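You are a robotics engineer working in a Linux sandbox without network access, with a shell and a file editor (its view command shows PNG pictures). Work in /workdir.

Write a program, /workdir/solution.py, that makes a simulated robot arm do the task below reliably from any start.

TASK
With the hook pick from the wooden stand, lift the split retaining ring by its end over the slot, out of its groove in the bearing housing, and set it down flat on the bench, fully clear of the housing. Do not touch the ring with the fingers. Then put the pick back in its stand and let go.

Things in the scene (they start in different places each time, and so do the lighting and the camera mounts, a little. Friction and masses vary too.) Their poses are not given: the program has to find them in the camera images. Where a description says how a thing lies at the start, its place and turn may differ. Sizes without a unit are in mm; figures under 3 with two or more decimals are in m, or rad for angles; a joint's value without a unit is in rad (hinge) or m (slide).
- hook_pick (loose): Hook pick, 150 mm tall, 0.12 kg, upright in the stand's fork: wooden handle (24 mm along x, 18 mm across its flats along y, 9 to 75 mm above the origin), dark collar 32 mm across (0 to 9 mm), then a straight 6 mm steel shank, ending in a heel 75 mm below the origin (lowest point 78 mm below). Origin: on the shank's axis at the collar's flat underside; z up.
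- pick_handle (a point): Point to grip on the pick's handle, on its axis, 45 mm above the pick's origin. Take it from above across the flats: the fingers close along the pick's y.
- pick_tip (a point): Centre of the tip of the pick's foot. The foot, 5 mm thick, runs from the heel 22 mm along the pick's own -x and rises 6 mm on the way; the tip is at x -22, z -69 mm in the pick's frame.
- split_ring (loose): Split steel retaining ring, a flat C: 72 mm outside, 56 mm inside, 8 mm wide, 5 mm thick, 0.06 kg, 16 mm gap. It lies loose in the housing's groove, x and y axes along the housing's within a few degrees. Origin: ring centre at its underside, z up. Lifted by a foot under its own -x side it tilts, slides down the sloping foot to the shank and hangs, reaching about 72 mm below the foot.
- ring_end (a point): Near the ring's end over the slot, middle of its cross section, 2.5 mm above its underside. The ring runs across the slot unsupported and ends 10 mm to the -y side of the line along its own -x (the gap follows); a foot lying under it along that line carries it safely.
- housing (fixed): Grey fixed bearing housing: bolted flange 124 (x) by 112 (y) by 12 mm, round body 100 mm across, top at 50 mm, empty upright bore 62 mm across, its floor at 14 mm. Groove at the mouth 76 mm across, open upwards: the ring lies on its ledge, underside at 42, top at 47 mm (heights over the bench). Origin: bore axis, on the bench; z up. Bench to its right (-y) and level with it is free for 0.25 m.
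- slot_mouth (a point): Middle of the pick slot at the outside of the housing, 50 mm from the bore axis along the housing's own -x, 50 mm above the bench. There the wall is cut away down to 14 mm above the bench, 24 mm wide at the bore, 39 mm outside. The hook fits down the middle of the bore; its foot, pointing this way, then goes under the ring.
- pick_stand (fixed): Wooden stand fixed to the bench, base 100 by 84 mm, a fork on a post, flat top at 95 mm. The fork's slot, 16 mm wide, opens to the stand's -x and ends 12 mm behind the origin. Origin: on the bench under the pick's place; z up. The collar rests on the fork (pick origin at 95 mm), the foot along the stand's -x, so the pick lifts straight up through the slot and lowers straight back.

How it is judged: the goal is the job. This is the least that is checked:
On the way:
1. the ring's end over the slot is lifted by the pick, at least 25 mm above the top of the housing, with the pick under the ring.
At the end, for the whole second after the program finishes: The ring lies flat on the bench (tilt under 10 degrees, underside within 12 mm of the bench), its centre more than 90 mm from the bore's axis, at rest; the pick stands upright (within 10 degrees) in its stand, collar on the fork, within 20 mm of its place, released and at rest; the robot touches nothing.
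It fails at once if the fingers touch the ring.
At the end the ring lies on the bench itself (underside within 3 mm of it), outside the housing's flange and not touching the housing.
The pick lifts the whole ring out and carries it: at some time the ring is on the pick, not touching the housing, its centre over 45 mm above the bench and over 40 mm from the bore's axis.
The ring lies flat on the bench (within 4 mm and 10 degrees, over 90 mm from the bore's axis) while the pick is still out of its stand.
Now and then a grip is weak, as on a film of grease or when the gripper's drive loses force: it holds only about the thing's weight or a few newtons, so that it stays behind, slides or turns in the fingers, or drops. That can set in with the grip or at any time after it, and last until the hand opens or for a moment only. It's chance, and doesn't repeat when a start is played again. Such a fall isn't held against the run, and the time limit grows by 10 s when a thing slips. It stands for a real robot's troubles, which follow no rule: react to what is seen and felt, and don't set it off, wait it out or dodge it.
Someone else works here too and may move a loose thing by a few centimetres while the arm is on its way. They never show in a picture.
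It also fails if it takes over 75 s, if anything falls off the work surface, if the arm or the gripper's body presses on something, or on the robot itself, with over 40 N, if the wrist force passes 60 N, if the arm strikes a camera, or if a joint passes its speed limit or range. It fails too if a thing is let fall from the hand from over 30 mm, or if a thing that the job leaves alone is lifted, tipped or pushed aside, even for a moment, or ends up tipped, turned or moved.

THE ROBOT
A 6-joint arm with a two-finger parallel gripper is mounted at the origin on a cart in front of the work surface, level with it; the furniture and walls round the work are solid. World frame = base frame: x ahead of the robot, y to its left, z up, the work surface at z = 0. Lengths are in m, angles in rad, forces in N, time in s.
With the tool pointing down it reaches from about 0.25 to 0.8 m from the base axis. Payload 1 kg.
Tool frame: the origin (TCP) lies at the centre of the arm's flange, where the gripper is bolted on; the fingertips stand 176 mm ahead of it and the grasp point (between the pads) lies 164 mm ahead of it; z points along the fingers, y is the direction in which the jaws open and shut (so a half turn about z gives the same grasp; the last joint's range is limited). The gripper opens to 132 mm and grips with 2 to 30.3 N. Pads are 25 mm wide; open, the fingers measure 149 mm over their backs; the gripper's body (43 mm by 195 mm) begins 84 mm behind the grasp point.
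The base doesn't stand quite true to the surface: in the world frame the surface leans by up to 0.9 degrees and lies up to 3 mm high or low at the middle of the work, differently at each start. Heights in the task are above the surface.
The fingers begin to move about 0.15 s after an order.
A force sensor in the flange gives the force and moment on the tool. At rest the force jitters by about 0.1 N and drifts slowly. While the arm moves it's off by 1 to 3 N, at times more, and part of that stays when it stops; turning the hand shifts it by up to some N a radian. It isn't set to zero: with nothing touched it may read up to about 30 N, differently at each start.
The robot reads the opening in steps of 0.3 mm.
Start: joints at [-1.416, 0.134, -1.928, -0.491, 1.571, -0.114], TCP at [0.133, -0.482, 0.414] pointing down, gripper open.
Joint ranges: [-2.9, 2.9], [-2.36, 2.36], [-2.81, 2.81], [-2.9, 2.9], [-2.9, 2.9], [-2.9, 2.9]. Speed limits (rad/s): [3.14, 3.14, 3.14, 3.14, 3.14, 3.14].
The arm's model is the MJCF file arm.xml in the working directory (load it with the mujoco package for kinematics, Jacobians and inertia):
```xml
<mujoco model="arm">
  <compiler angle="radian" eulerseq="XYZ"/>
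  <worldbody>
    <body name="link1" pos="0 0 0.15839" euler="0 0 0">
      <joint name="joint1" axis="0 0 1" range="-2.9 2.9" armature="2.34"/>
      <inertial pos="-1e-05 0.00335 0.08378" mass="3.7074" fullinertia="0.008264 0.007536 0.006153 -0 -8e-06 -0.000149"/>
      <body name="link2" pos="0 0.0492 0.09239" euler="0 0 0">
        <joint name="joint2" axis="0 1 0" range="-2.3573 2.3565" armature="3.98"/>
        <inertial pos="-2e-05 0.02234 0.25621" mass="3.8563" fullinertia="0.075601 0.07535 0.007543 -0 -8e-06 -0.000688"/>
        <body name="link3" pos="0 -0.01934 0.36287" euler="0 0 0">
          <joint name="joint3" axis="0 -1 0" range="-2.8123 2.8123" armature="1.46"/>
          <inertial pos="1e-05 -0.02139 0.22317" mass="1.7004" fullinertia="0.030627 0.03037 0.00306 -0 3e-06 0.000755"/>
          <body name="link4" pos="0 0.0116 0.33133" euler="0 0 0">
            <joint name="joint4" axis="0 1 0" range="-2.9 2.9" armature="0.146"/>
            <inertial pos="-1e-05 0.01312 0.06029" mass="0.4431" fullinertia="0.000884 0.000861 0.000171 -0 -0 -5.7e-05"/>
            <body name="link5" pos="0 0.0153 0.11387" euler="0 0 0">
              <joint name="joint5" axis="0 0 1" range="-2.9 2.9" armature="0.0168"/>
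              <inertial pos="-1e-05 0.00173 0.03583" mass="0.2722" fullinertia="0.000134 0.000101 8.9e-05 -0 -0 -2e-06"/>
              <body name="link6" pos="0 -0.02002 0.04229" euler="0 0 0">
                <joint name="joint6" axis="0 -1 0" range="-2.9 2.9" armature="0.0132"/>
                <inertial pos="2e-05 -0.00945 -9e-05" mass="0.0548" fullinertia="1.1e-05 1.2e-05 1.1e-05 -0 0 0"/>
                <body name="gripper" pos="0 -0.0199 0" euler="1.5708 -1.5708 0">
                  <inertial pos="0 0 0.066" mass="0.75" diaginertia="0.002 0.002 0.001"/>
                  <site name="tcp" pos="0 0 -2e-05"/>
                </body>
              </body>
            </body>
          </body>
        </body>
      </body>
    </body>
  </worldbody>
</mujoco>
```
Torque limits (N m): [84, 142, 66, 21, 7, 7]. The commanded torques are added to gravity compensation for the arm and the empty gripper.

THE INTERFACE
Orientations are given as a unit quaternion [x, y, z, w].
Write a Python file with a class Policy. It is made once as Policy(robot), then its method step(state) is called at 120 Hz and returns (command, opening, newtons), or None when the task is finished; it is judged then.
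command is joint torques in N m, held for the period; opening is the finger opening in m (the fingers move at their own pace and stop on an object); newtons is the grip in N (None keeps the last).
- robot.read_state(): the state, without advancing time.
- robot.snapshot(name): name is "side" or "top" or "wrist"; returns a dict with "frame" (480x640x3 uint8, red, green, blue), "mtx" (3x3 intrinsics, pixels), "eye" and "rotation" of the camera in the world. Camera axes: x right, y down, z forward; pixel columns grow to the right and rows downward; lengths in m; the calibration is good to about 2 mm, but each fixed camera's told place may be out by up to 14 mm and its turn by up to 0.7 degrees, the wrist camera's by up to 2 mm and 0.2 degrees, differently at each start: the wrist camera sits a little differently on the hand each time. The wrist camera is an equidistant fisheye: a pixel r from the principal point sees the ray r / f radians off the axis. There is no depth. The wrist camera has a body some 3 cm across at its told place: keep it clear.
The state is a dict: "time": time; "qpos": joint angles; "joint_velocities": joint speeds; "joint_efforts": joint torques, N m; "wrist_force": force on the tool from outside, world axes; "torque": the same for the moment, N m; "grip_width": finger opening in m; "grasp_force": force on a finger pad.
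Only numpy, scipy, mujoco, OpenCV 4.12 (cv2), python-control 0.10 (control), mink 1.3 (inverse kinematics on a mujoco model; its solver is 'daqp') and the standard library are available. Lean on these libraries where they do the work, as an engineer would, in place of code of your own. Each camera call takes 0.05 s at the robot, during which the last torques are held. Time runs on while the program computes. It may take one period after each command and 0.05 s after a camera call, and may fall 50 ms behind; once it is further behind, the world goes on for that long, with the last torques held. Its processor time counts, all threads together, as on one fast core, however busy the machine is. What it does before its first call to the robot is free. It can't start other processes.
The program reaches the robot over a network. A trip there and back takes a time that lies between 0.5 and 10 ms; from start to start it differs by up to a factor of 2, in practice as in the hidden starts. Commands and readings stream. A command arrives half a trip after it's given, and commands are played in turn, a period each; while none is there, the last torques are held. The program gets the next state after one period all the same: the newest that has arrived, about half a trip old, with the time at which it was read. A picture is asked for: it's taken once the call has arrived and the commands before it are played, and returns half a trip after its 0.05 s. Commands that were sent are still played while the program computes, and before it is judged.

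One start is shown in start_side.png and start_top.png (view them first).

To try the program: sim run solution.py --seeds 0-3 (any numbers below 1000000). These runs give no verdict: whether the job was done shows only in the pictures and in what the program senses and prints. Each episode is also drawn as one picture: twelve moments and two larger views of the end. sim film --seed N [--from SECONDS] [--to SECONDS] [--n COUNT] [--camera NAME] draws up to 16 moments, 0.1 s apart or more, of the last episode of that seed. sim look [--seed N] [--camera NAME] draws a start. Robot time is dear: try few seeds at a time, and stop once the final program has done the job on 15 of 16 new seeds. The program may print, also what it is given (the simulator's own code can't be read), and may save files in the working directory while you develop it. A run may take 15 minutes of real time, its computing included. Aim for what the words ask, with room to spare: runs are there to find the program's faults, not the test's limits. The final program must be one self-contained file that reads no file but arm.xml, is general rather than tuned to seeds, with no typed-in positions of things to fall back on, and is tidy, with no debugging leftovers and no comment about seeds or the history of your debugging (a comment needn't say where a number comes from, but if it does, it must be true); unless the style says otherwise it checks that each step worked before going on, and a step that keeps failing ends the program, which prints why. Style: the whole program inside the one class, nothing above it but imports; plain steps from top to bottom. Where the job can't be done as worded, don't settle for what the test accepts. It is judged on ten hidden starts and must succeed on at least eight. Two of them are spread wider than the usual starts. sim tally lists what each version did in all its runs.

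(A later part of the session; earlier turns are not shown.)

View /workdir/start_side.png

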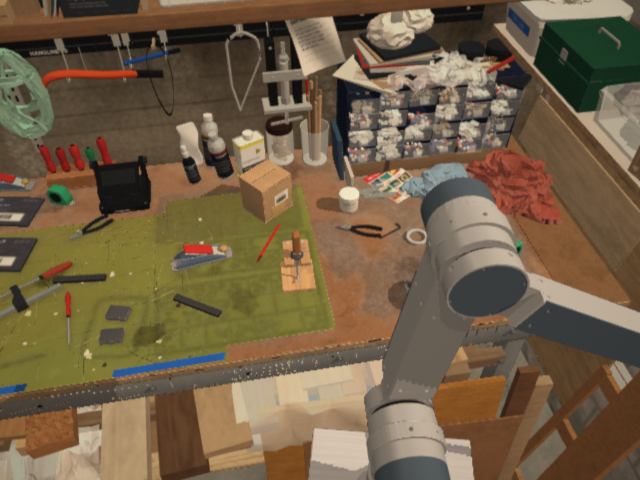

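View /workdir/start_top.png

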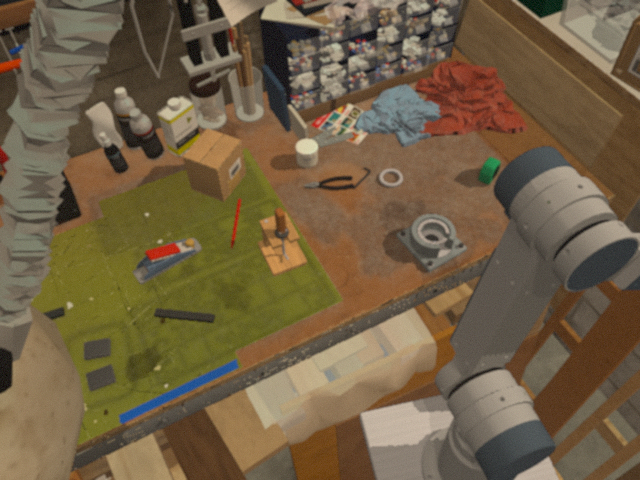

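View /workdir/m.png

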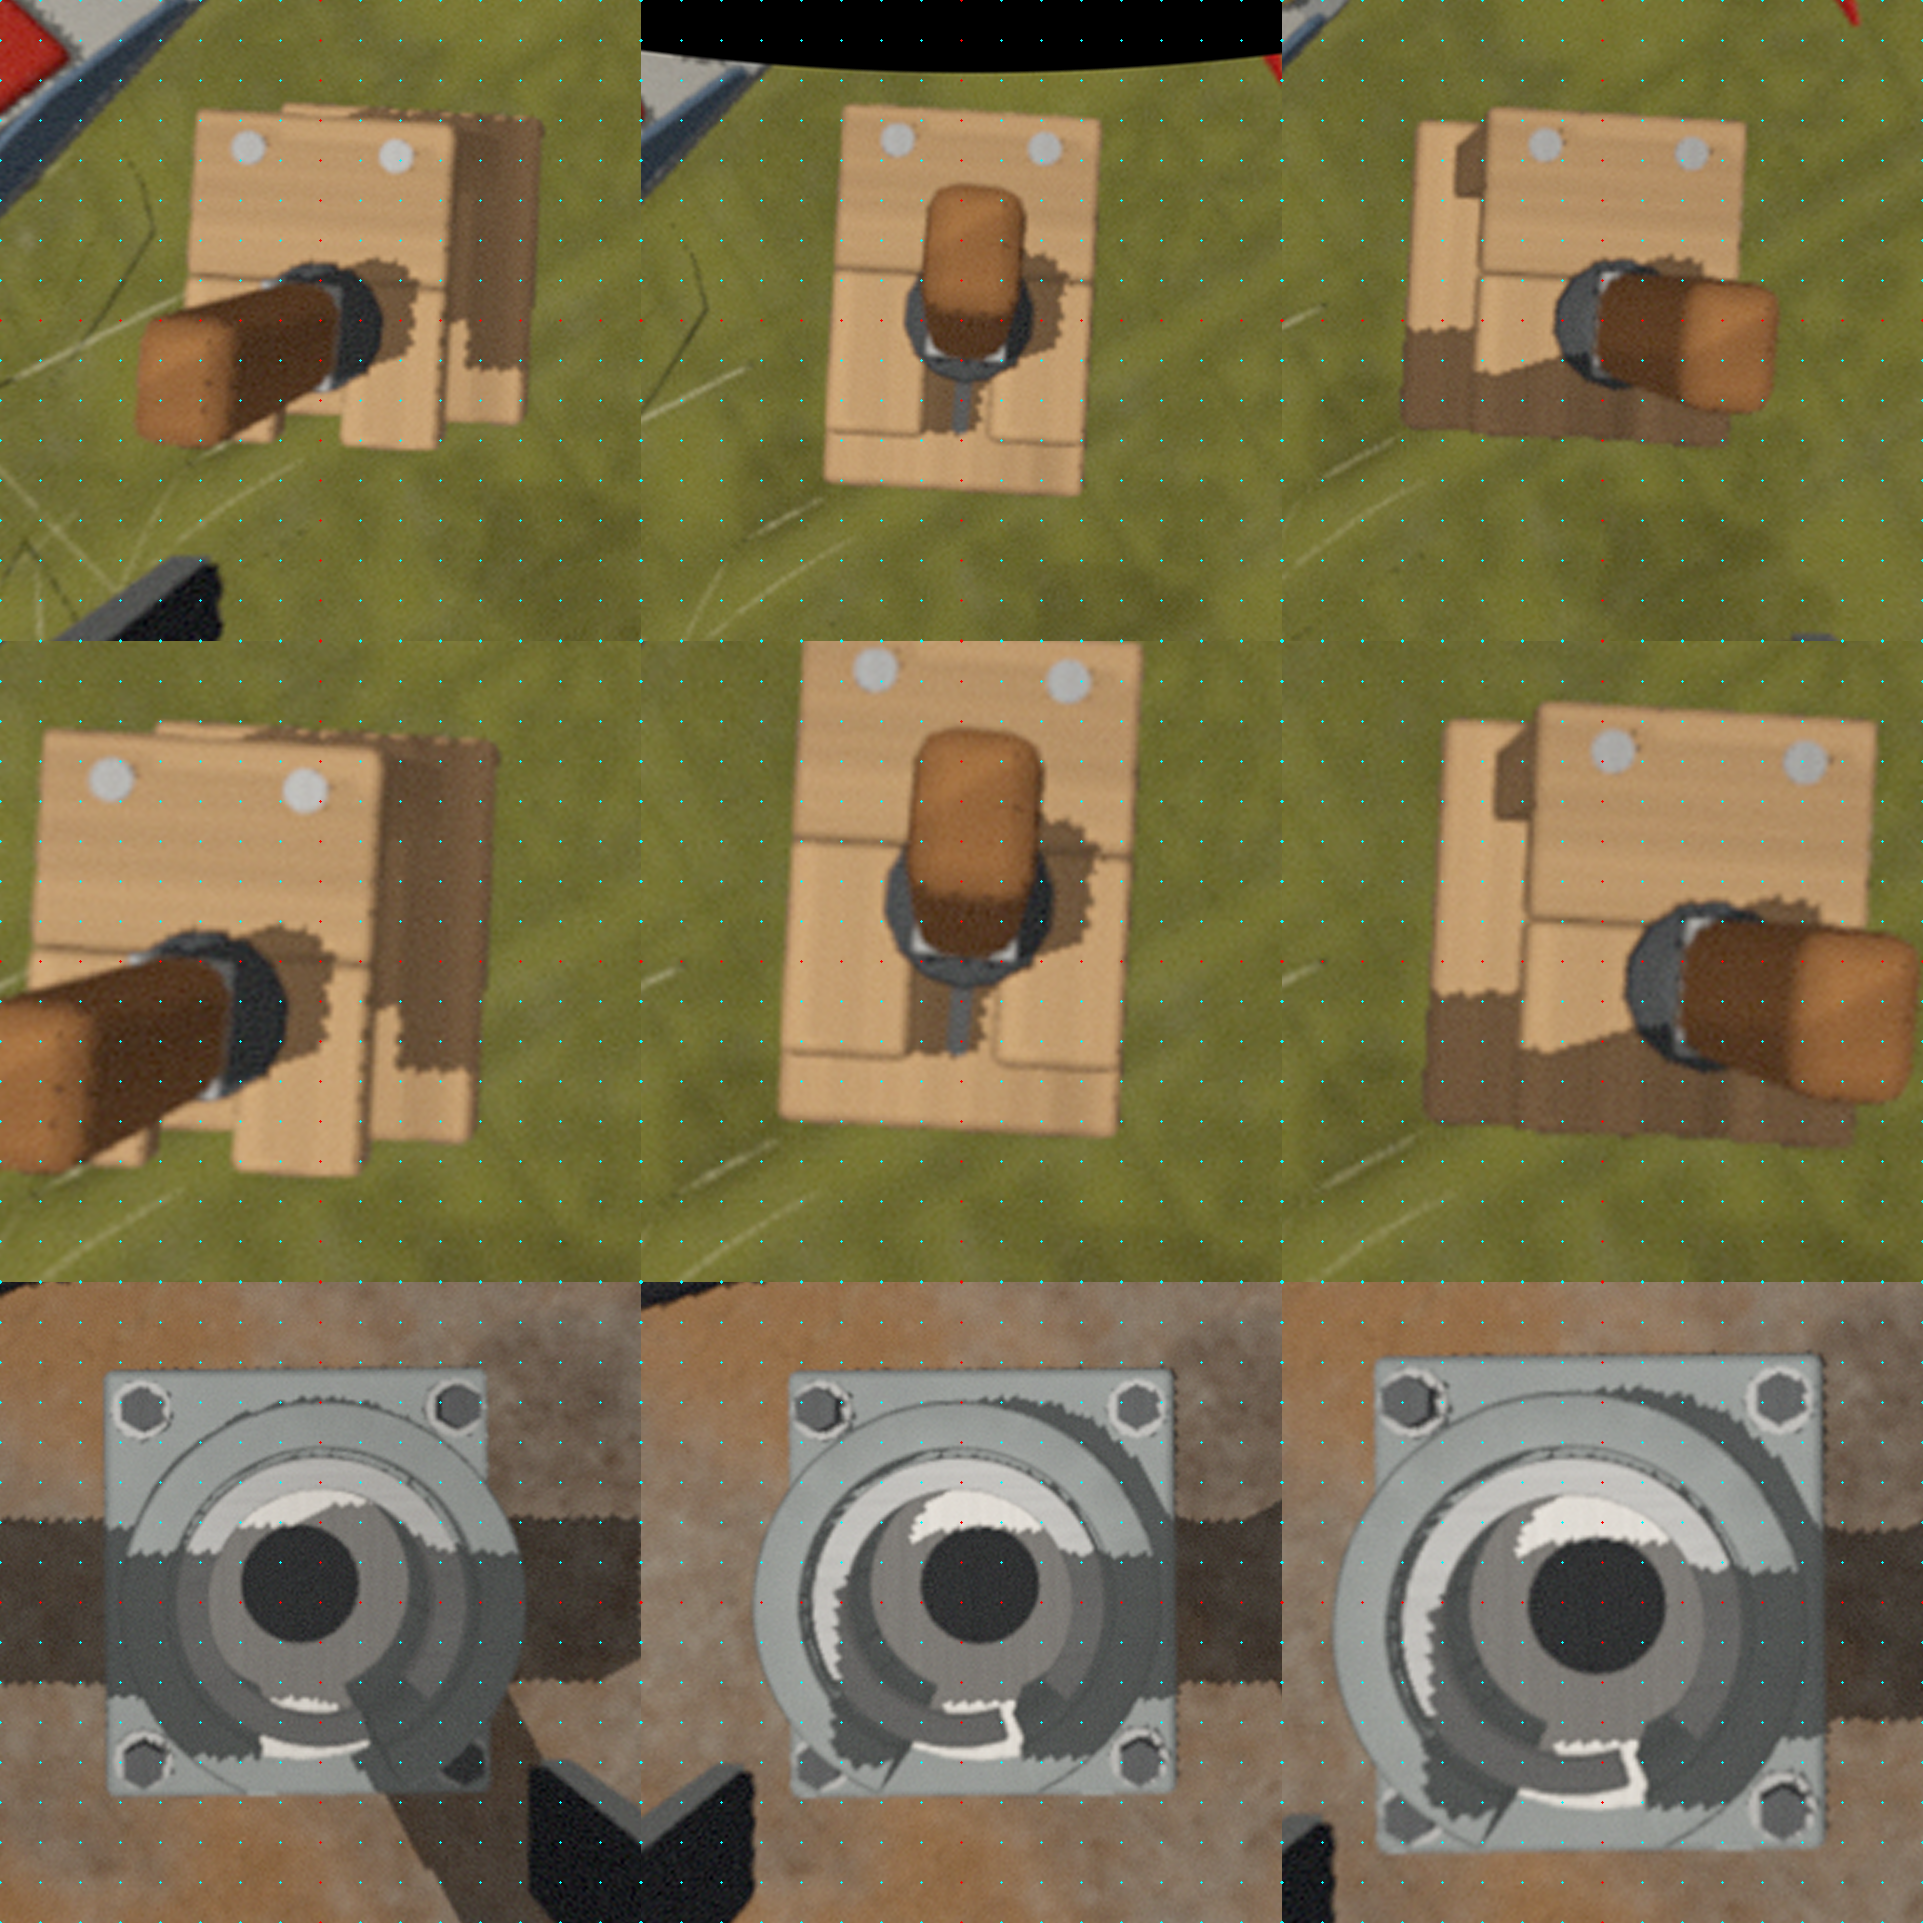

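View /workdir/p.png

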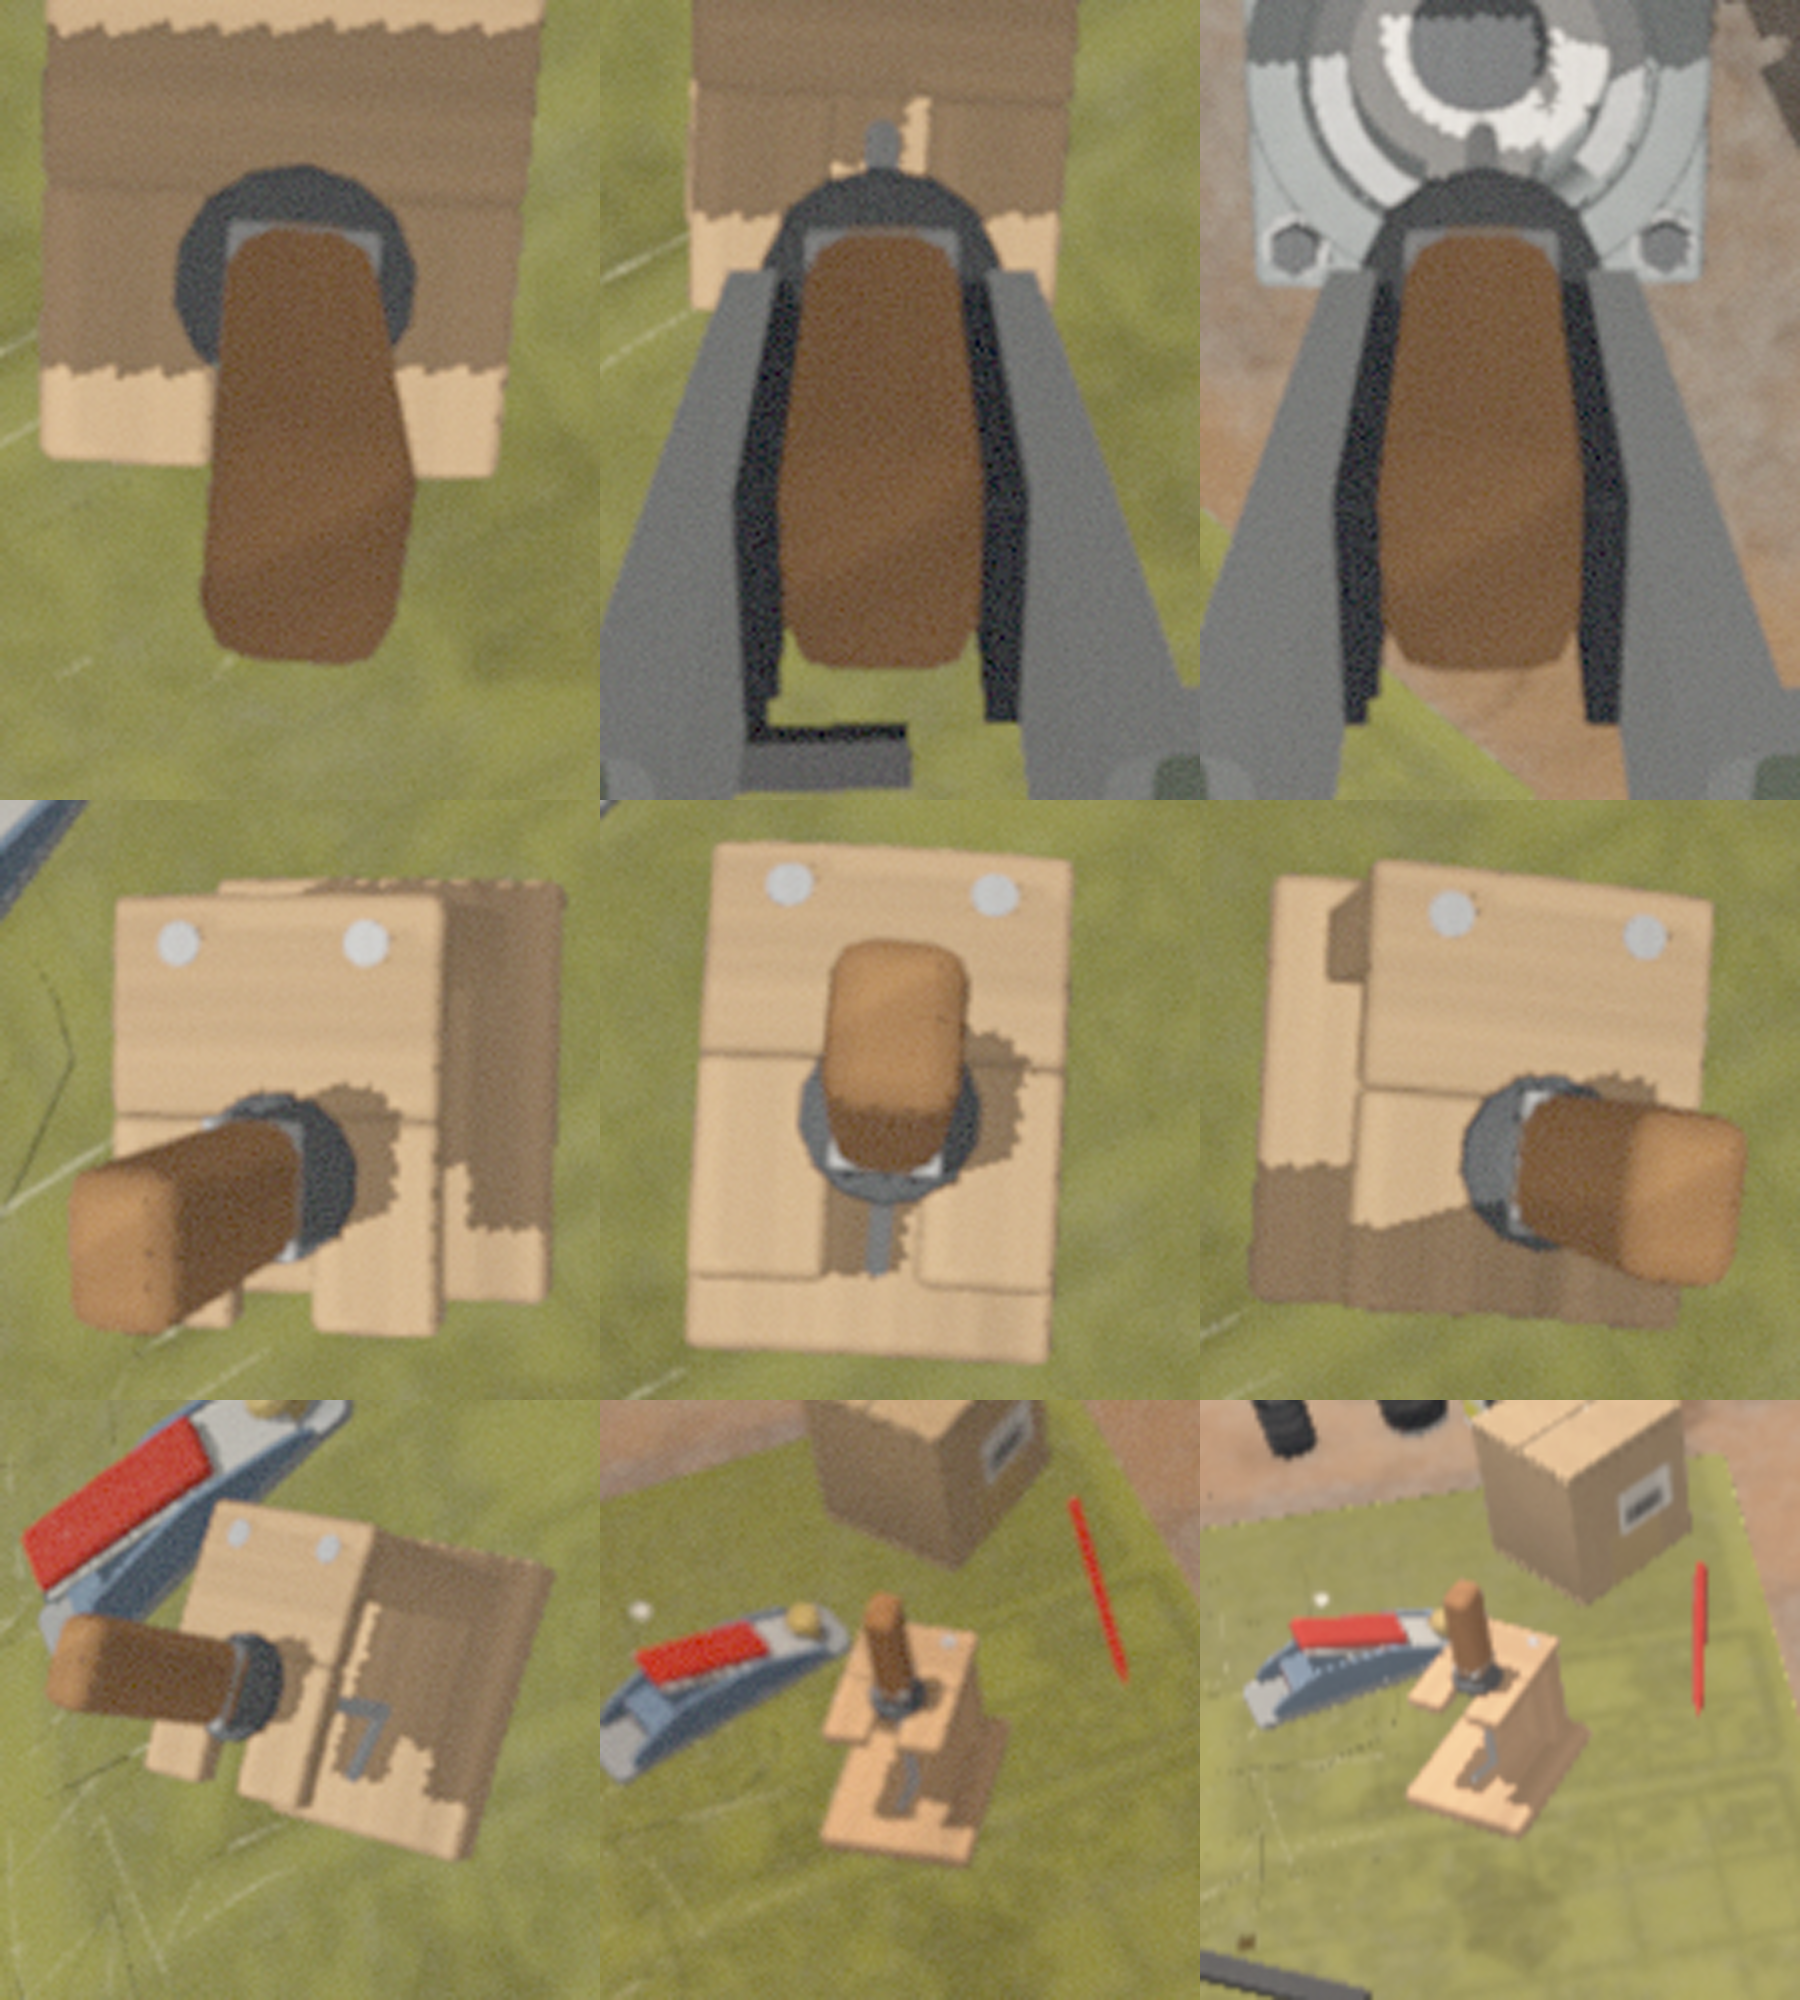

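```bash
cd /workdir; cat > dev/phys.py <<'E'
import mujoco,numpy as np,itertools,sys
from scipy.spatial.transform import Rotation as Rot
from scipy.interpolate import CubicSpline
def arc(r0,r1,z0,z1,a0,a1,n,extra=''):
    s='';d=(a1-a0)/n
    for a in a0+d*(np.arange(n)+.5):
        r=(r0+r1)/2; s+=f'<geom type="box" pos="{r*np.cos(a)} {r*np.sin(a)} {(z0+z1)/2}" euler="0 0 {a}" size="{(r1-r0)/2} {r*np.tan(d/2)*1.05} {(z1-z0)/2}" {extra}/>'
    return s
def build(mp,mb):
    e=np.pi+np.arcsin(10/32); g=.5
    return mujoco.MjModel.from_xml_string(f'''<mujoco><compiler angle="radian"/><option timestep="0.001" cone="elliptic" impratio="10" integrator="implicitfast"/>
<default><geom solref="0.004 1" friction="0.01"/></default><worldbody><geom type="plane" size="1 1 1" friction="{mb}"/>
<body>{arc(.031,.05,0,.042,-2.74,2.74,22,f'friction="{mp}"')}{arc(.038,.05,.042,.05,-2.74,2.74,22,f'friction="{mp}"')}</body>
<body name="r" pos="0 0 .042"><freejoint/>{arc(.028,.036,0,.005,e+g-2*np.pi,e,22,'mass="0.00273"')}</body>
<body name="m" mocap="true" pos="0 0 .026"/>
<body name="p" pos="0 0 .026" gravcomp="1"><freejoint/><inertial pos="0 0 0" mass="5" diaginertia=".1 .1 .1"/><geom type="capsule" fromto="0 0 0 0 0 .075" size=".003" friction="{mp}"/><geom type="capsule" fromto="0 0 0 -.022 0 .006" size=".0025" friction="{mp}"/></body>
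</worldbody><equality><weld body1="m" body2="p" solref="0.004 1"/></equality></mujoco>''')
class S:
    def __init__(s,mp,mb): s.m=build(mp,mb); s.d=mujoco.MjData(s.m); s.p=np.array([0,0,26.,0])
    def go(s,pts,t):
        P=np.vstack([s.p,np.array(pts,float).reshape(-1,4)]); L=np.r_[0,np.cumsum(np.linalg.norm(np.diff(P,axis=0),axis=1)+1e-6)]
        sp=CubicSpline(L/L[-1],P); u=np.linspace(0,1,int(t*1000))
        for p in sp(10*u**3-15*u**4+6*u**5):
            s.d.mocap_pos[0]=p[:3]/1e3; a=-np.radians(p[3])/2; s.d.mocap_quat[0]=[np.cos(a),0,np.sin(a),0]; mujoco.mj_step(s.m,s.d)
        s.p=P[-1]
    def ring(s):
        R=s.d.xmat[2].reshape(3,3); c=s.d.xpos[2]*1e3; f=R.T@(s.p[:3]+[-5,0,1]-c)
        return f'c={np.round(c-s.p[:3]*[1,1,0]).astype(int)} tilt={np.degrees(np.arccos(min(1,R[2,2]))):.0f} ang={np.degrees(np.arctan2(f[1],-f[0])):.0f} w={np.linalg.norm(s.d.qvel[3:6]):.1f}'
if __name__=='__main__':
  for name,path in dict(straight=[[-22,1,130,0]],arc0=[[-21,1,45,0],[-14,1,65,0],[-2,1,85,0],[4,1,105,0],[5,1,130,0]],arc20=[[-21,1,45,0],[-13,1,65,0],[3,1,85,0],[20,1,103,0],[25,1,130,0]]).items():
    for mp in (.15,.3,.5,.8,1.1):
        s=S(mp,.6); s.go([-22,1,26,0],.6); s.go(path,2.5); a=s.ring(); s.go(s.p,.3);b=s.ring(); s.go([40,-150,130,0],1.5); print(name,mp,a,'|',b,'|',s.ring())
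E
python dev/phys.py
```

```text
straight 0.15 c=[ -9  -2 107] tilt=91 ang=-3 w=0.2 | c=[ -9  -1 107] tilt=91 ang=-4 w=0.0 | c=[ -9  -2 107] tilt=91 ang=-3 w=0.7
straight 0.3 c=[-10  -2 107] tilt=92 ang=1 w=0.3 | c=[ -9   0 107] tilt=92 ang=-0 w=0.4 | c=[ -9  -2 107] tilt=92 ang=1 w=0.4
straight 0.5 c=[ -9  -1 107] tilt=92 ang=2 w=0.1 | c=[ -9  -1 107] tilt=92 ang=1 w=0.1 | c=[ -9  -2 107] tilt=92 ang=2 w=0.7
straight 0.8 c=[ -8  -2 107] tilt=91 ang=3 w=0.3 | c=[ -8  -1 107] tilt=91 ang=2 w=0.3 | c=[ -8  -2 107] tilt=91 ang=3 w=0.6
straight 1.1 c=[ -8  -2 107] tilt=91 ang=2 w=0.2 | c=[ -8  -1 107] tilt=91 ang=2 w=0.2 | c=[ -8  -2 107] tilt=90 ang=3 w=0.9
arc0 0.15 c=[-18  -2 109] tilt=107 ang=-4 w=2.3 | c=[-11   0 107] tilt=94 ang=-3 w=3.0 | c=[ -8  -2 107] tilt=91 ang=-3 w=0.5
arc0 0.3 c=[-12  -1 107] tilt=97 ang=-4 w=1.6 | c=[ -9  -2 107] tilt=90 ang=-0 w=0.4 | c=[-10  -3 107] tilt=91 ang=-1 w=0.1
arc0 0.5 c=[-12   0 107] tilt=94 ang=-6 w=2.3 | c=[-14  -4 108] tilt=100 ang=-6 w=1.1 | c=[-13  -1 107] tilt=93 ang=7 w=1.3
arc0 0.8 c=[-10  -1 107] tilt=88 ang=-3 w=1.7 | c=[-15  -1 108] tilt=99 ang=-8 w=1.4 | c=[-11   0 107] tilt=92 ang=-4 w=1.1
arc0 1.1 c=[-13  -1 108] tilt=91 ang=6 w=1.3 | c=[-17   1 108] tilt=101 ang=5 w=0.7 | c=[-11  -3 108] tilt=90 ang=-1 w=1.0
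arc20 0.15 c=[-14   0 108] tilt=100 ang=-12 w=2.0 | c=[ -9   0 107] tilt=91 ang=-11 w=1.5 | c=[ -9  -1 107] tilt=91 ang=-13 w=0.6
arc20 0.3 c=[-10  -1 107] tilt=93 ang=-3 w=0.1 | c=[-10  -1 107] tilt=93 ang=-3 w=0.1 | c=[-10  -1 107] tilt=93 ang=-3 w=0.3
arc20 0.5 c=[-13  -1 107] tilt=98 ang=-6 w=0.8 | c=[-10  -2 107] tilt=94 ang=-6 w=0.6 | c=[-13  -2 107] tilt=95 ang=2 w=0.5
arc20 0.8 c=[-12   0 108] tilt=89 ang=-9 w=4.9 | c=[-22  -6 111] tilt=113 ang=-7 w=1.2 | c=[-13  -5 109] tilt=98 ang=-12 w=2.8
arc20 1.1 c=[ -9  -1 108] tilt=84 ang=-2 w=4.1 | c=[-20   0 109] tilt=104 ang=3 w=4.0 | c=[-18  -4 109] tilt=104 ang=-6 w=1.9
```

```bash
cd /workdir; cat > dev/phys2.py <<'E'
import sys; sys.path.insert(0,'dev')
from phys import *
from multiprocessing import Pool
def one(a):
    tilt,mp,mb,dz=a
    s=S(mp,mb); s.go([-22,2,26,0],.6); s.go([-22,2,135,0],2); s.go([70,-150,135,0],1.5)
    t=np.radians(tilt); low=max(3,2.5+22*np.sin(t)-6*np.cos(t))+2.5
    s.go([[68,-150,100,0],[60,-150,82,0],[40,-150,68+dz,0],[15,-150,54+dz,tilt*.2],[-10,-150,32+dz,tilt*.65],[-25,-150,low+dz,tilt]],3); b=s.ring()
    s.go([8,-150,low+dz,tilt],1.2); c=s.ring(); s.go([8,-150,80,tilt],1); 
    return a,b,c,s.ring()
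with Pool(4) as p:
    for r in p.map(one,list(itertools.product((0,20,35),(.2,.6,1.1),(.3,.9),(-2,3)))): print(*r,sep=' | ')
E
python dev/phys2.py
```

```text
(0, 0.2, 0.3, -2) | c=[5 2 0] tilt=0 ang=-17 w=0.0 | c=[-25   2   0] tilt=0 ang=179 w=0.0 | c=[-25   2   0] tilt=0 ang=179 w=0.0
(0, 0.2, 0.3, 3) | c=[-6  3  0] tilt=0 ang=-110 w=0.0 | c=[-39   3   0] tilt=0 ang=177 w=0.0 | c=[-39   3   0] tilt=0 ang=177 w=0.0
(0, 0.2, 0.9, -2) | c=[5 1 0] tilt=0 ang=-14 w=0.0 | c=[-25   1   0] tilt=0 ang=178 w=0.0 | c=[-25   1   0] tilt=0 ang=178 w=0.0
(0, 0.2, 0.9, 3) | c=[-3  9  0] tilt=0 ang=-101 w=0.0 | c=[-36   9   0] tilt=0 ang=173 w=0.0 | c=[-36   9   0] tilt=0 ang=173 w=0.0
(0, 0.6, 0.3, -2) | c=[4 5 0] tilt=0 ang=-40 w=0.0 | c=[-25   4   0] tilt=0 ang=-178 w=0.0 | c=[-25   4   0] tilt=0 ang=-178 w=0.0
(0, 0.6, 0.3, 3) | c=[-6  3  0] tilt=0 ang=-121 w=0.0 | c=[-39   3   0] tilt=0 ang=177 w=0.0 | c=[-39   3   0] tilt=0 ang=177 w=0.0
(0, 0.6, 0.9, -2) | c=[5 3 0] tilt=0 ang=-24 w=0.0 | c=[-25   3   0] tilt=0 ang=-178 w=0.1 | c=[-25   3   0] tilt=0 ang=-178 w=0.0
(0, 0.6, 0.9, 3) | c=[-4  8  0] tilt=0 ang=-103 w=0.0 | c=[-37   8   0] tilt=0 ang=172 w=0.0 | c=[-37   8   0] tilt=0 ang=172 w=0.0
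(0, 1.1, 0.3, -2) | c=[4 0 6] tilt=10 ang=-2 w=1.7 | c=[-25   0   0] tilt=0 ang=176 w=0.0 | c=[-25   0   0] tilt=0 ang=176 w=0.0
(0, 1.1, 0.3, 3) | c=[-5  4  0] tilt=0 ang=-98 w=0.0 | c=[-38   4   0] tilt=0 ang=178 w=0.0 | c=[-38   4   0] tilt=0 ang=178 w=0.0
(0, 1.1, 0.9, -2) | c=[7 0 0] tilt=0 ang=-6 w=0.0 | c=[-25   0   0] tilt=0 ang=176 w=0.0 | c=[-25   0   0] tilt=0 ang=176 w=0.0
(0, 1.1, 0.9, 3) | c=[-3  6  0] tilt=0 ang=-89 w=0.0 | c=[-36   6   0] tilt=0 ang=174 w=0.0 | c=[-36   6   0] tilt=0 ang=174 w=0.0
(20, 0.2, 0.3, -2) | c=[6 6 0] tilt=0 ang=-44 w=0.0 | c=[-24   6   0] tilt=0 ang=-175 w=0.0 | c=[-24   6   0] tilt=0 ang=-175 w=0.0
(20, 0.2, 0.3, 3) | c=[-2  5  0] tilt=0 ang=-70 w=0.0 | c=[-35   5   0] tilt=0 ang=178 w=0.0 | c=[-35   5   0] tilt=0 ang=178 w=0.0
(20, 0.2, 0.9, -2) | c=[ 7 11  0] tilt=0 ang=-60 w=0.0 | c=[-23   9   0] tilt=0 ang=-169 w=0.0 | c=[-23   9   0] tilt=0 ang=-169 w=0.0
(20, 0.2, 0.9, 3) | c=[0 5 0] tilt=0 ang=-56 w=0.0 | c=[-33   5   0] tilt=0 ang=177 w=0.0 | c=[-33   5   0] tilt=0 ang=177 w=0.0
(20, 0.6, 0.3, -2) | c=[6 9 0] tilt=0 ang=-56 w=0.0 | c=[-24   8   0] tilt=0 ang=-173 w=0.0 | c=[-24   8   0] tilt=0 ang=-173 w=0.0
(20, 0.6, 0.3, 3) | c=[-2  5  0] tilt=0 ang=-74 w=0.0 | c=[-35   5   0] tilt=0 ang=177 w=0.0 | c=[-35   5   0] tilt=0 ang=177 w=0.0
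(20, 0.6, 0.9, -2) | c=[7 2 0] tilt=0 ang=-8 w=0.2 | c=[11  5  0] tilt=0 ang=-12 w=0.1 | c=[10 12 73] tilt=16 ang=-25 w=0.5
(20, 0.6, 0.9, 3) | c=[-1  4  0] tilt=0 ang=-59 w=0.0 | c=[-34   4   0] tilt=0 ang=176 w=0.0 | c=[-34   4   0] tilt=0 ang=176 w=0.0
(20, 1.1, 0.3, -2) | c=[9 3 1] tilt=3 ang=-18 w=0.0 | c=[-25  -1   0] tilt=0 ang=170 w=0.0 | c=[-25  -1   0] tilt=0 ang=170 w=0.0
(20, 1.1, 0.3, 3) | c=[-1  3  0] tilt=0 ang=-48 w=0.0 | c=[-34   3   0] tilt=0 ang=177 w=0.0 | c=[-34   3   0] tilt=0 ang=177 w=0.0
(20, 1.1, 0.9, -2) | c=[8 3 1] tilt=2 ang=-22 w=0.0 | c=[-25   2   0] tilt=0 ang=178 w=0.0 | c=[-25   2   0] tilt=0 ang=178 w=0.0
(20, 1.1, 0.9, 3) | c=[0 3 0] tilt=0 ang=-39 w=0.0 | c=[-33   3   0] tilt=0 ang=177 w=0.0 | c=[-33   3   0] tilt=0 ang=177 w=0.0
(35, 0.2, 0.3, -2) | c=[7 6 0] tilt=0 ang=-42 w=0.0 | c=[-26   6   0] tilt=0 ang=-176 w=0.0 | c=[-26   6   0] tilt=0 ang=-176 w=0.0
(35, 0.2, 0.3, 3) | c=[0 5 0] tilt=0 ang=-58 w=0.0 | c=[-33   5   0] tilt=0 ang=179 w=0.0 | c=[-33   5   0] tilt=0 ang=179 w=0.0
(35, 0.2, 0.9, -2) | c=[8 4 0] tilt=2 ang=-21 w=0.0 | c=[-42   0   0] tilt=0 ang=170 w=0.0 | c=[-42   0   0] tilt=0 ang=170 w=0.0
(35, 0.2, 0.9, 3) | c=[1 5 0] tilt=0 ang=-49 w=0.0 | c=[-32   5   0] tilt=0 ang=179 w=0.0 | c=[-32   5   0] tilt=0 ang=179 w=0.0
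(35, 0.6, 0.3, -2) | c=[7 8 0] tilt=0 ang=-49 w=0.0 | c=[-26   8   0] tilt=0 ang=-175 w=0.0 | c=[-26   8   0] tilt=0 ang=-175 w=0.0
(35, 0.6, 0.3, 3) | c=[0 4 0] tilt=0 ang=-50 w=0.0 | c=[-33   4   0] tilt=0 ang=177 w=0.0 | c=[-33   4   0] tilt=0 ang=177 w=0.0
(35, 0.6, 0.9, -2) | c=[-13   5   0] tilt=0 ang=-161 w=0.0 | c=[-38   4   0] tilt=0 ang=175 w=0.0 | c=[-38   4   0] tilt=0 ang=175 w=0.0
(35, 0.6, 0.9, 3) | c=[1 4 0] tilt=0 ang=-43 w=0.0 | c=[-32   4   0] tilt=0 ang=178 w=0.0 | c=[-32   4   0] tilt=0 ang=178 w=0.0
(35, 1.1, 0.3, -2) | c=[9 3 1] tilt=2 ang=-21 w=0.0 | c=[-37  -1   0] tilt=0 ang=167 w=0.0 | c=[-37  -1   0] tilt=0 ang=167 w=0.0
(35, 1.1, 0.3, 3) | c=[3 2 0] tilt=0 ang=-20 w=0.0 | c=[-30   2   0] tilt=0 ang=177 w=0.0 | c=[-30   2   0] tilt=0 ang=177 w=0.0
(35, 1.1, 0.9, -2) | c=[9 3 1] tilt=2 ang=-21 w=0.0 | c=[-32   2   0] tilt=0 ang=177 w=0.0 | c=[-32   2   0] tilt=0 ang=177 w=0.0
(35, 1.1, 0.9, 3) | c=[3 2 0] tilt=0 ang=-19 w=0.0 | c=[-30   2   0] tilt=0 ang=177 w=0.0 | c=[-30   2   0] tilt=0 ang=177 w=0.0
```

```bash
cd /workdir; cat > dev/phys2.py <<'E'
import sys; sys.path.insert(0,'dev')
from phys import *
from multiprocessing import Pool
def one(a):
    k,tilt,mp,mb,dz=a
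    s=S(mp,mb); s.go([-22,2,26,0],.6); s.go([-22,2,135,0],2); s.go([55,-150,135,0],1.5); s.go([55,-150,68+dz,0],1)
    t=np.radians(tilt); low=max(3,2.5+22*np.sin(t)-6*np.cos(t))+2.5
    path={0:[(35,62),(10,55),(-15,43),(-33,26),(-42,8)],1:[(35,62),(10,53),(-12,40),(-27,24),(-35,8)]}[k]
    s.go([[x,-150,z+dz,0] for x,z in path],2.5); b=s.ring(); x=path[-1][0]
    s.go([x,-150,low+dz,tilt],1); b2=s.ring()
    s.go([x+36,-150,low+dz,tilt],1.2); c=s.ring(); s.go([x+36,-150,80,tilt],1); 
    return a,b,b2,c,s.ring()
with Pool(4) as p:
    for r in p.map(one,list(itertools.product((0,),(0,20,30),(.2,.6,1.1),(.3,.9),(-2,3)))): print(*r,sep=' | ')
E
python dev/phys2.py | sed 's/ w=[0-9.]*//g'
```

```text
(0, 0, 0.2, 0.3, -2) | c=[24  2  6] tilt=9 ang=-9 | c=[24  2  5] tilt=7 ang=-9 | c=[24  3  5] tilt=7 ang=-10 | c=[ 0  0 58] tilt=74 ang=-10
(0, 0, 0.2, 0.3, 3) | c=[11 -2 10] tilt=16 ang=11 | c=[11 -2  9] tilt=14 ang=11 | c=[10 -2  9] tilt=14 ang=12 | c=[ 0 -2 58] tilt=74 ang=10
(0, 0, 0.2, 0.9, -2) | c=[24  2  6] tilt=9 ang=-9 | c=[24  2  5] tilt=7 ang=-9 | c=[-13   2   0] tilt=0 ang=-174 | c=[-13   2   0] tilt=0 ang=-174
(0, 0, 0.2, 0.9, 3) | c=[11 -2 10] tilt=16 ang=10 | c=[11 -2  9] tilt=14 ang=10 | c=[-26  -2   0] tilt=0 ang=178 | c=[-26  -2   0] tilt=0 ang=178
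(0, 0, 0.6, 0.3, -2) | c=[16 -3  7] tilt=11 ang=13 | c=[16 -3  6] tilt=9 ang=13 | c=[16 -4  6] tilt=9 ang=14 | c=[-6 -2 58] tilt=81 ang=10
(0, 0, 0.6, 0.3, 3) | c=[10  0 10] tilt=16 ang=4 | c=[11  0  9] tilt=14 ang=4 | c=[11  0  9] tilt=14 ang=3 | c=[-2  0 58] tilt=76 ang=4
(0, 0, 0.6, 0.9, -2) | c=[22 -3  6] tilt=10 ang=12 | c=[22 -3  5] tilt=8 ang=12 | c=[-15  -3   0] tilt=0 ang=167 | c=[-15  -3   0] tilt=0 ang=167
(0, 0, 0.6, 0.9, 3) | c=[11  0 10] tilt=16 ang=2 | c=[11  0  9] tilt=14 ang=2 | c=[-26   0   0] tilt=0 ang=-178 | c=[-26   0   0] tilt=0 ang=-178
(0, 0, 1.1, 0.3, -2) | c=[16 -3  7] tilt=11 ang=15 | c=[16 -3  6] tilt=9 ang=15 | c=[16 -4  6] tilt=9 ang=16 | c=[-3 -2 60] tilt=80 ang=5
(0, 0, 1.1, 0.3, 3) | c=[11 -1 10] tilt=16 ang=5 | c=[12 -1  9] tilt=14 ang=5 | c=[12  0  9] tilt=14 ang=4 | c=[-8  0 60] tilt=81 ang=20
(0, 0, 1.1, 0.9, -2) | c=[16 -3  7] tilt=11 ang=16 | c=[16 -3  6] tilt=9 ang=16 | c=[11 -4  6] tilt=10 ang=20 | c=[-5 -1 61] tilt=81 ang=-4
(0, 0, 1.1, 0.9, 3) | c=[11 -1 10] tilt=16 ang=9 | c=[11 -1  9] tilt=14 ang=9 | c=[-14  -1   0] tilt=0 ang=174 | c=[-14  -1   0] tilt=0 ang=174
(0, 20, 0.2, 0.3, -2) | c=[24  2  6] tilt=9 ang=-9 | c=[22  2  4] tilt=6 ang=-10 | c=[-15   1   0] tilt=0 ang=-179 | c=[-15   1   0] tilt=0 ang=-179
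(0, 20, 0.2, 0.3, 3) | c=[11 -2 10] tilt=16 ang=11 | c=[10 -2  6] tilt=10 ang=11 | c=[-26  -2   0] tilt=0 ang=178 | c=[-26  -2   0] tilt=0 ang=178
(0, 20, 0.2, 0.9, -2) | c=[24  2  6] tilt=9 ang=-9 | c=[22  2  4] tilt=6 ang=-10 | c=[-15   2   0] tilt=0 ang=-177 | c=[-15   2   0] tilt=0 ang=-177
(0, 20, 0.2, 0.9, 3) | c=[11 -2 10] tilt=16 ang=10 | c=[10 -2  6] tilt=10 ang=10 | c=[-26  -2   0] tilt=0 ang=178 | c=[-26  -2   0] tilt=0 ang=178
(0, 20, 0.6, 0.3, -2) | c=[16 -3  7] tilt=11 ang=13 | c=[15 -3  4] tilt=6 ang=13 | c=[14 -4  4] tilt=6 ang=14 | c=[-3 -2 56] tilt=68 ang=7
(0, 20, 0.6, 0.3, 3) | c=[10  0 10] tilt=16 ang=4 | c=[10  0  6] tilt=10 ang=4 | c=[9 0 6] tilt=10 ang=3 | c=[-8 -1 55] tilt=72 ang=22
(0, 20, 0.6, 0.9, -2) | c=[22 -3  6] tilt=10 ang=12 | c=[22 -3  4] tilt=6 ang=12 | c=[-15  -3   0] tilt=0 ang=166 | c=[-15  -3   0] tilt=0 ang=166
(0, 20, 0.6, 0.9, 3) | c=[11  0 10] tilt=16 ang=2 | c=[10  0  6] tilt=10 ang=2 | c=[-26   0   0] tilt=0 ang=-178 | c=[-26   0   0] tilt=0 ang=-178
(0, 20, 1.1, 0.3, -2) | c=[16 -3  7] tilt=11 ang=15 | c=[15 -3  4] tilt=6 ang=15 | c=[14 -4  4] tilt=6 ang=16 | c=[-7 -2 54] tilt=79 ang=4
(0, 20, 1.1, 0.3, 3) | c=[11 -1 10] tilt=16 ang=5 | c=[11 -1  6] tilt=10 ang=5 | c=[11  0  6] tilt=10 ang=4 | c=[-7 -1 55] tilt=72 ang=19
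(0, 20, 1.1, 0.9, -2) | c=[16 -3  7] tilt=11 ang=16 | c=[15 -3  4] tilt=6 ang=16 | c=[-19  -3   0] tilt=0 ang=175 | c=[-19  -3   0] tilt=0 ang=175
(0, 20, 1.1, 0.9, 3) | c=[11 -1 10] tilt=16 ang=9 | c=[10 -1  6] tilt=10 ang=9 | c=[-26  -2   0] tilt=0 ang=180 | c=[-26  -2   0] tilt=0 ang=180
(0, 30, 0.2, 0.3, -2) | c=[24  2  6] tilt=9 ang=-9 | c=[20  2  5] tilt=8 ang=-10 | c=[-16   1   0] tilt=0 ang=-180 | c=[-16   1   0] tilt=0 ang=-180
(0, 30, 0.2, 0.3, 3) | c=[11 -2 10] tilt=16 ang=11 | c=[10 -2  7] tilt=11 ang=11 | c=[-26  -2   0] tilt=0 ang=178 | c=[-26  -2   0] tilt=0 ang=178
(0, 30, 0.2, 0.9, -2) | c=[24  2  6] tilt=9 ang=-9 | c=[20  2  5] tilt=8 ang=-10 | c=[-16   1   0] tilt=0 ang=-179 | c=[-16   1   0] tilt=0 ang=-179
(0, 30, 0.2, 0.9, 3) | c=[11 -2 10] tilt=16 ang=10 | c=[11 -2  7] tilt=11 ang=10 | c=[-26  -2   0] tilt=0 ang=178 | c=[-26  -2   0] tilt=0 ang=178
(0, 30, 0.6, 0.3, -2) | c=[16 -3  7] tilt=11 ang=13 | c=[15 -3  4] tilt=7 ang=13 | c=[-22  -3   0] tilt=0 ang=175 | c=[-22  -3   0] tilt=0 ang=175
(0, 30, 0.6, 0.3, 3) | c=[10  0 10] tilt=16 ang=4 | c=[10  0  7] tilt=10 ang=4 | c=[-27   0   0] tilt=0 ang=-178 | c=[-27   0   0] tilt=0 ang=-178
(0, 30, 0.6, 0.9, -2) | c=[22 -3  6] tilt=10 ang=12 | c=[20 -3  5] tilt=8 ang=12 | c=[-16  -3   0] tilt=0 ang=169 | c=[-16  -3   0] tilt=0 ang=169
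(0, 30, 0.6, 0.9, 3) | c=[11  0 10] tilt=16 ang=2 | c=[10  0  7] tilt=11 ang=1 | c=[-26   0   0] tilt=0 ang=-178 | c=[-26   0   0] tilt=0 ang=-178
(0, 30, 1.1, 0.3, -2) | c=[16 -3  7] tilt=11 ang=15 | c=[14 -3  4] tilt=7 ang=15 | c=[14 -4  4] tilt=7 ang=16 | c=[-7 -2 52] tilt=76 ang=6
(0, 30, 1.1, 0.3, 3) | c=[11 -1 10] tilt=16 ang=5 | c=[11 -1  7] tilt=11 ang=5 | c=[10  0  7] tilt=11 ang=4 | c=[-6 -1 52] tilt=68 ang=15
(0, 30, 1.1, 0.9, -2) | c=[16 -3  7] tilt=11 ang=16 | c=[15 -3  5] tilt=7 ang=16 | c=[-21  -3   0] tilt=0 ang=176 | c=[-21  -3   0] tilt=0 ang=176
(0, 30, 1.1, 0.9, 3) | c=[11 -1 10] tilt=16 ang=9 | c=[10 -1  7] tilt=11 ang=9 | c=[-27  -1   0] tilt=0 ang=180 | c=[-27  -1   0] tilt=0 ang=180
```

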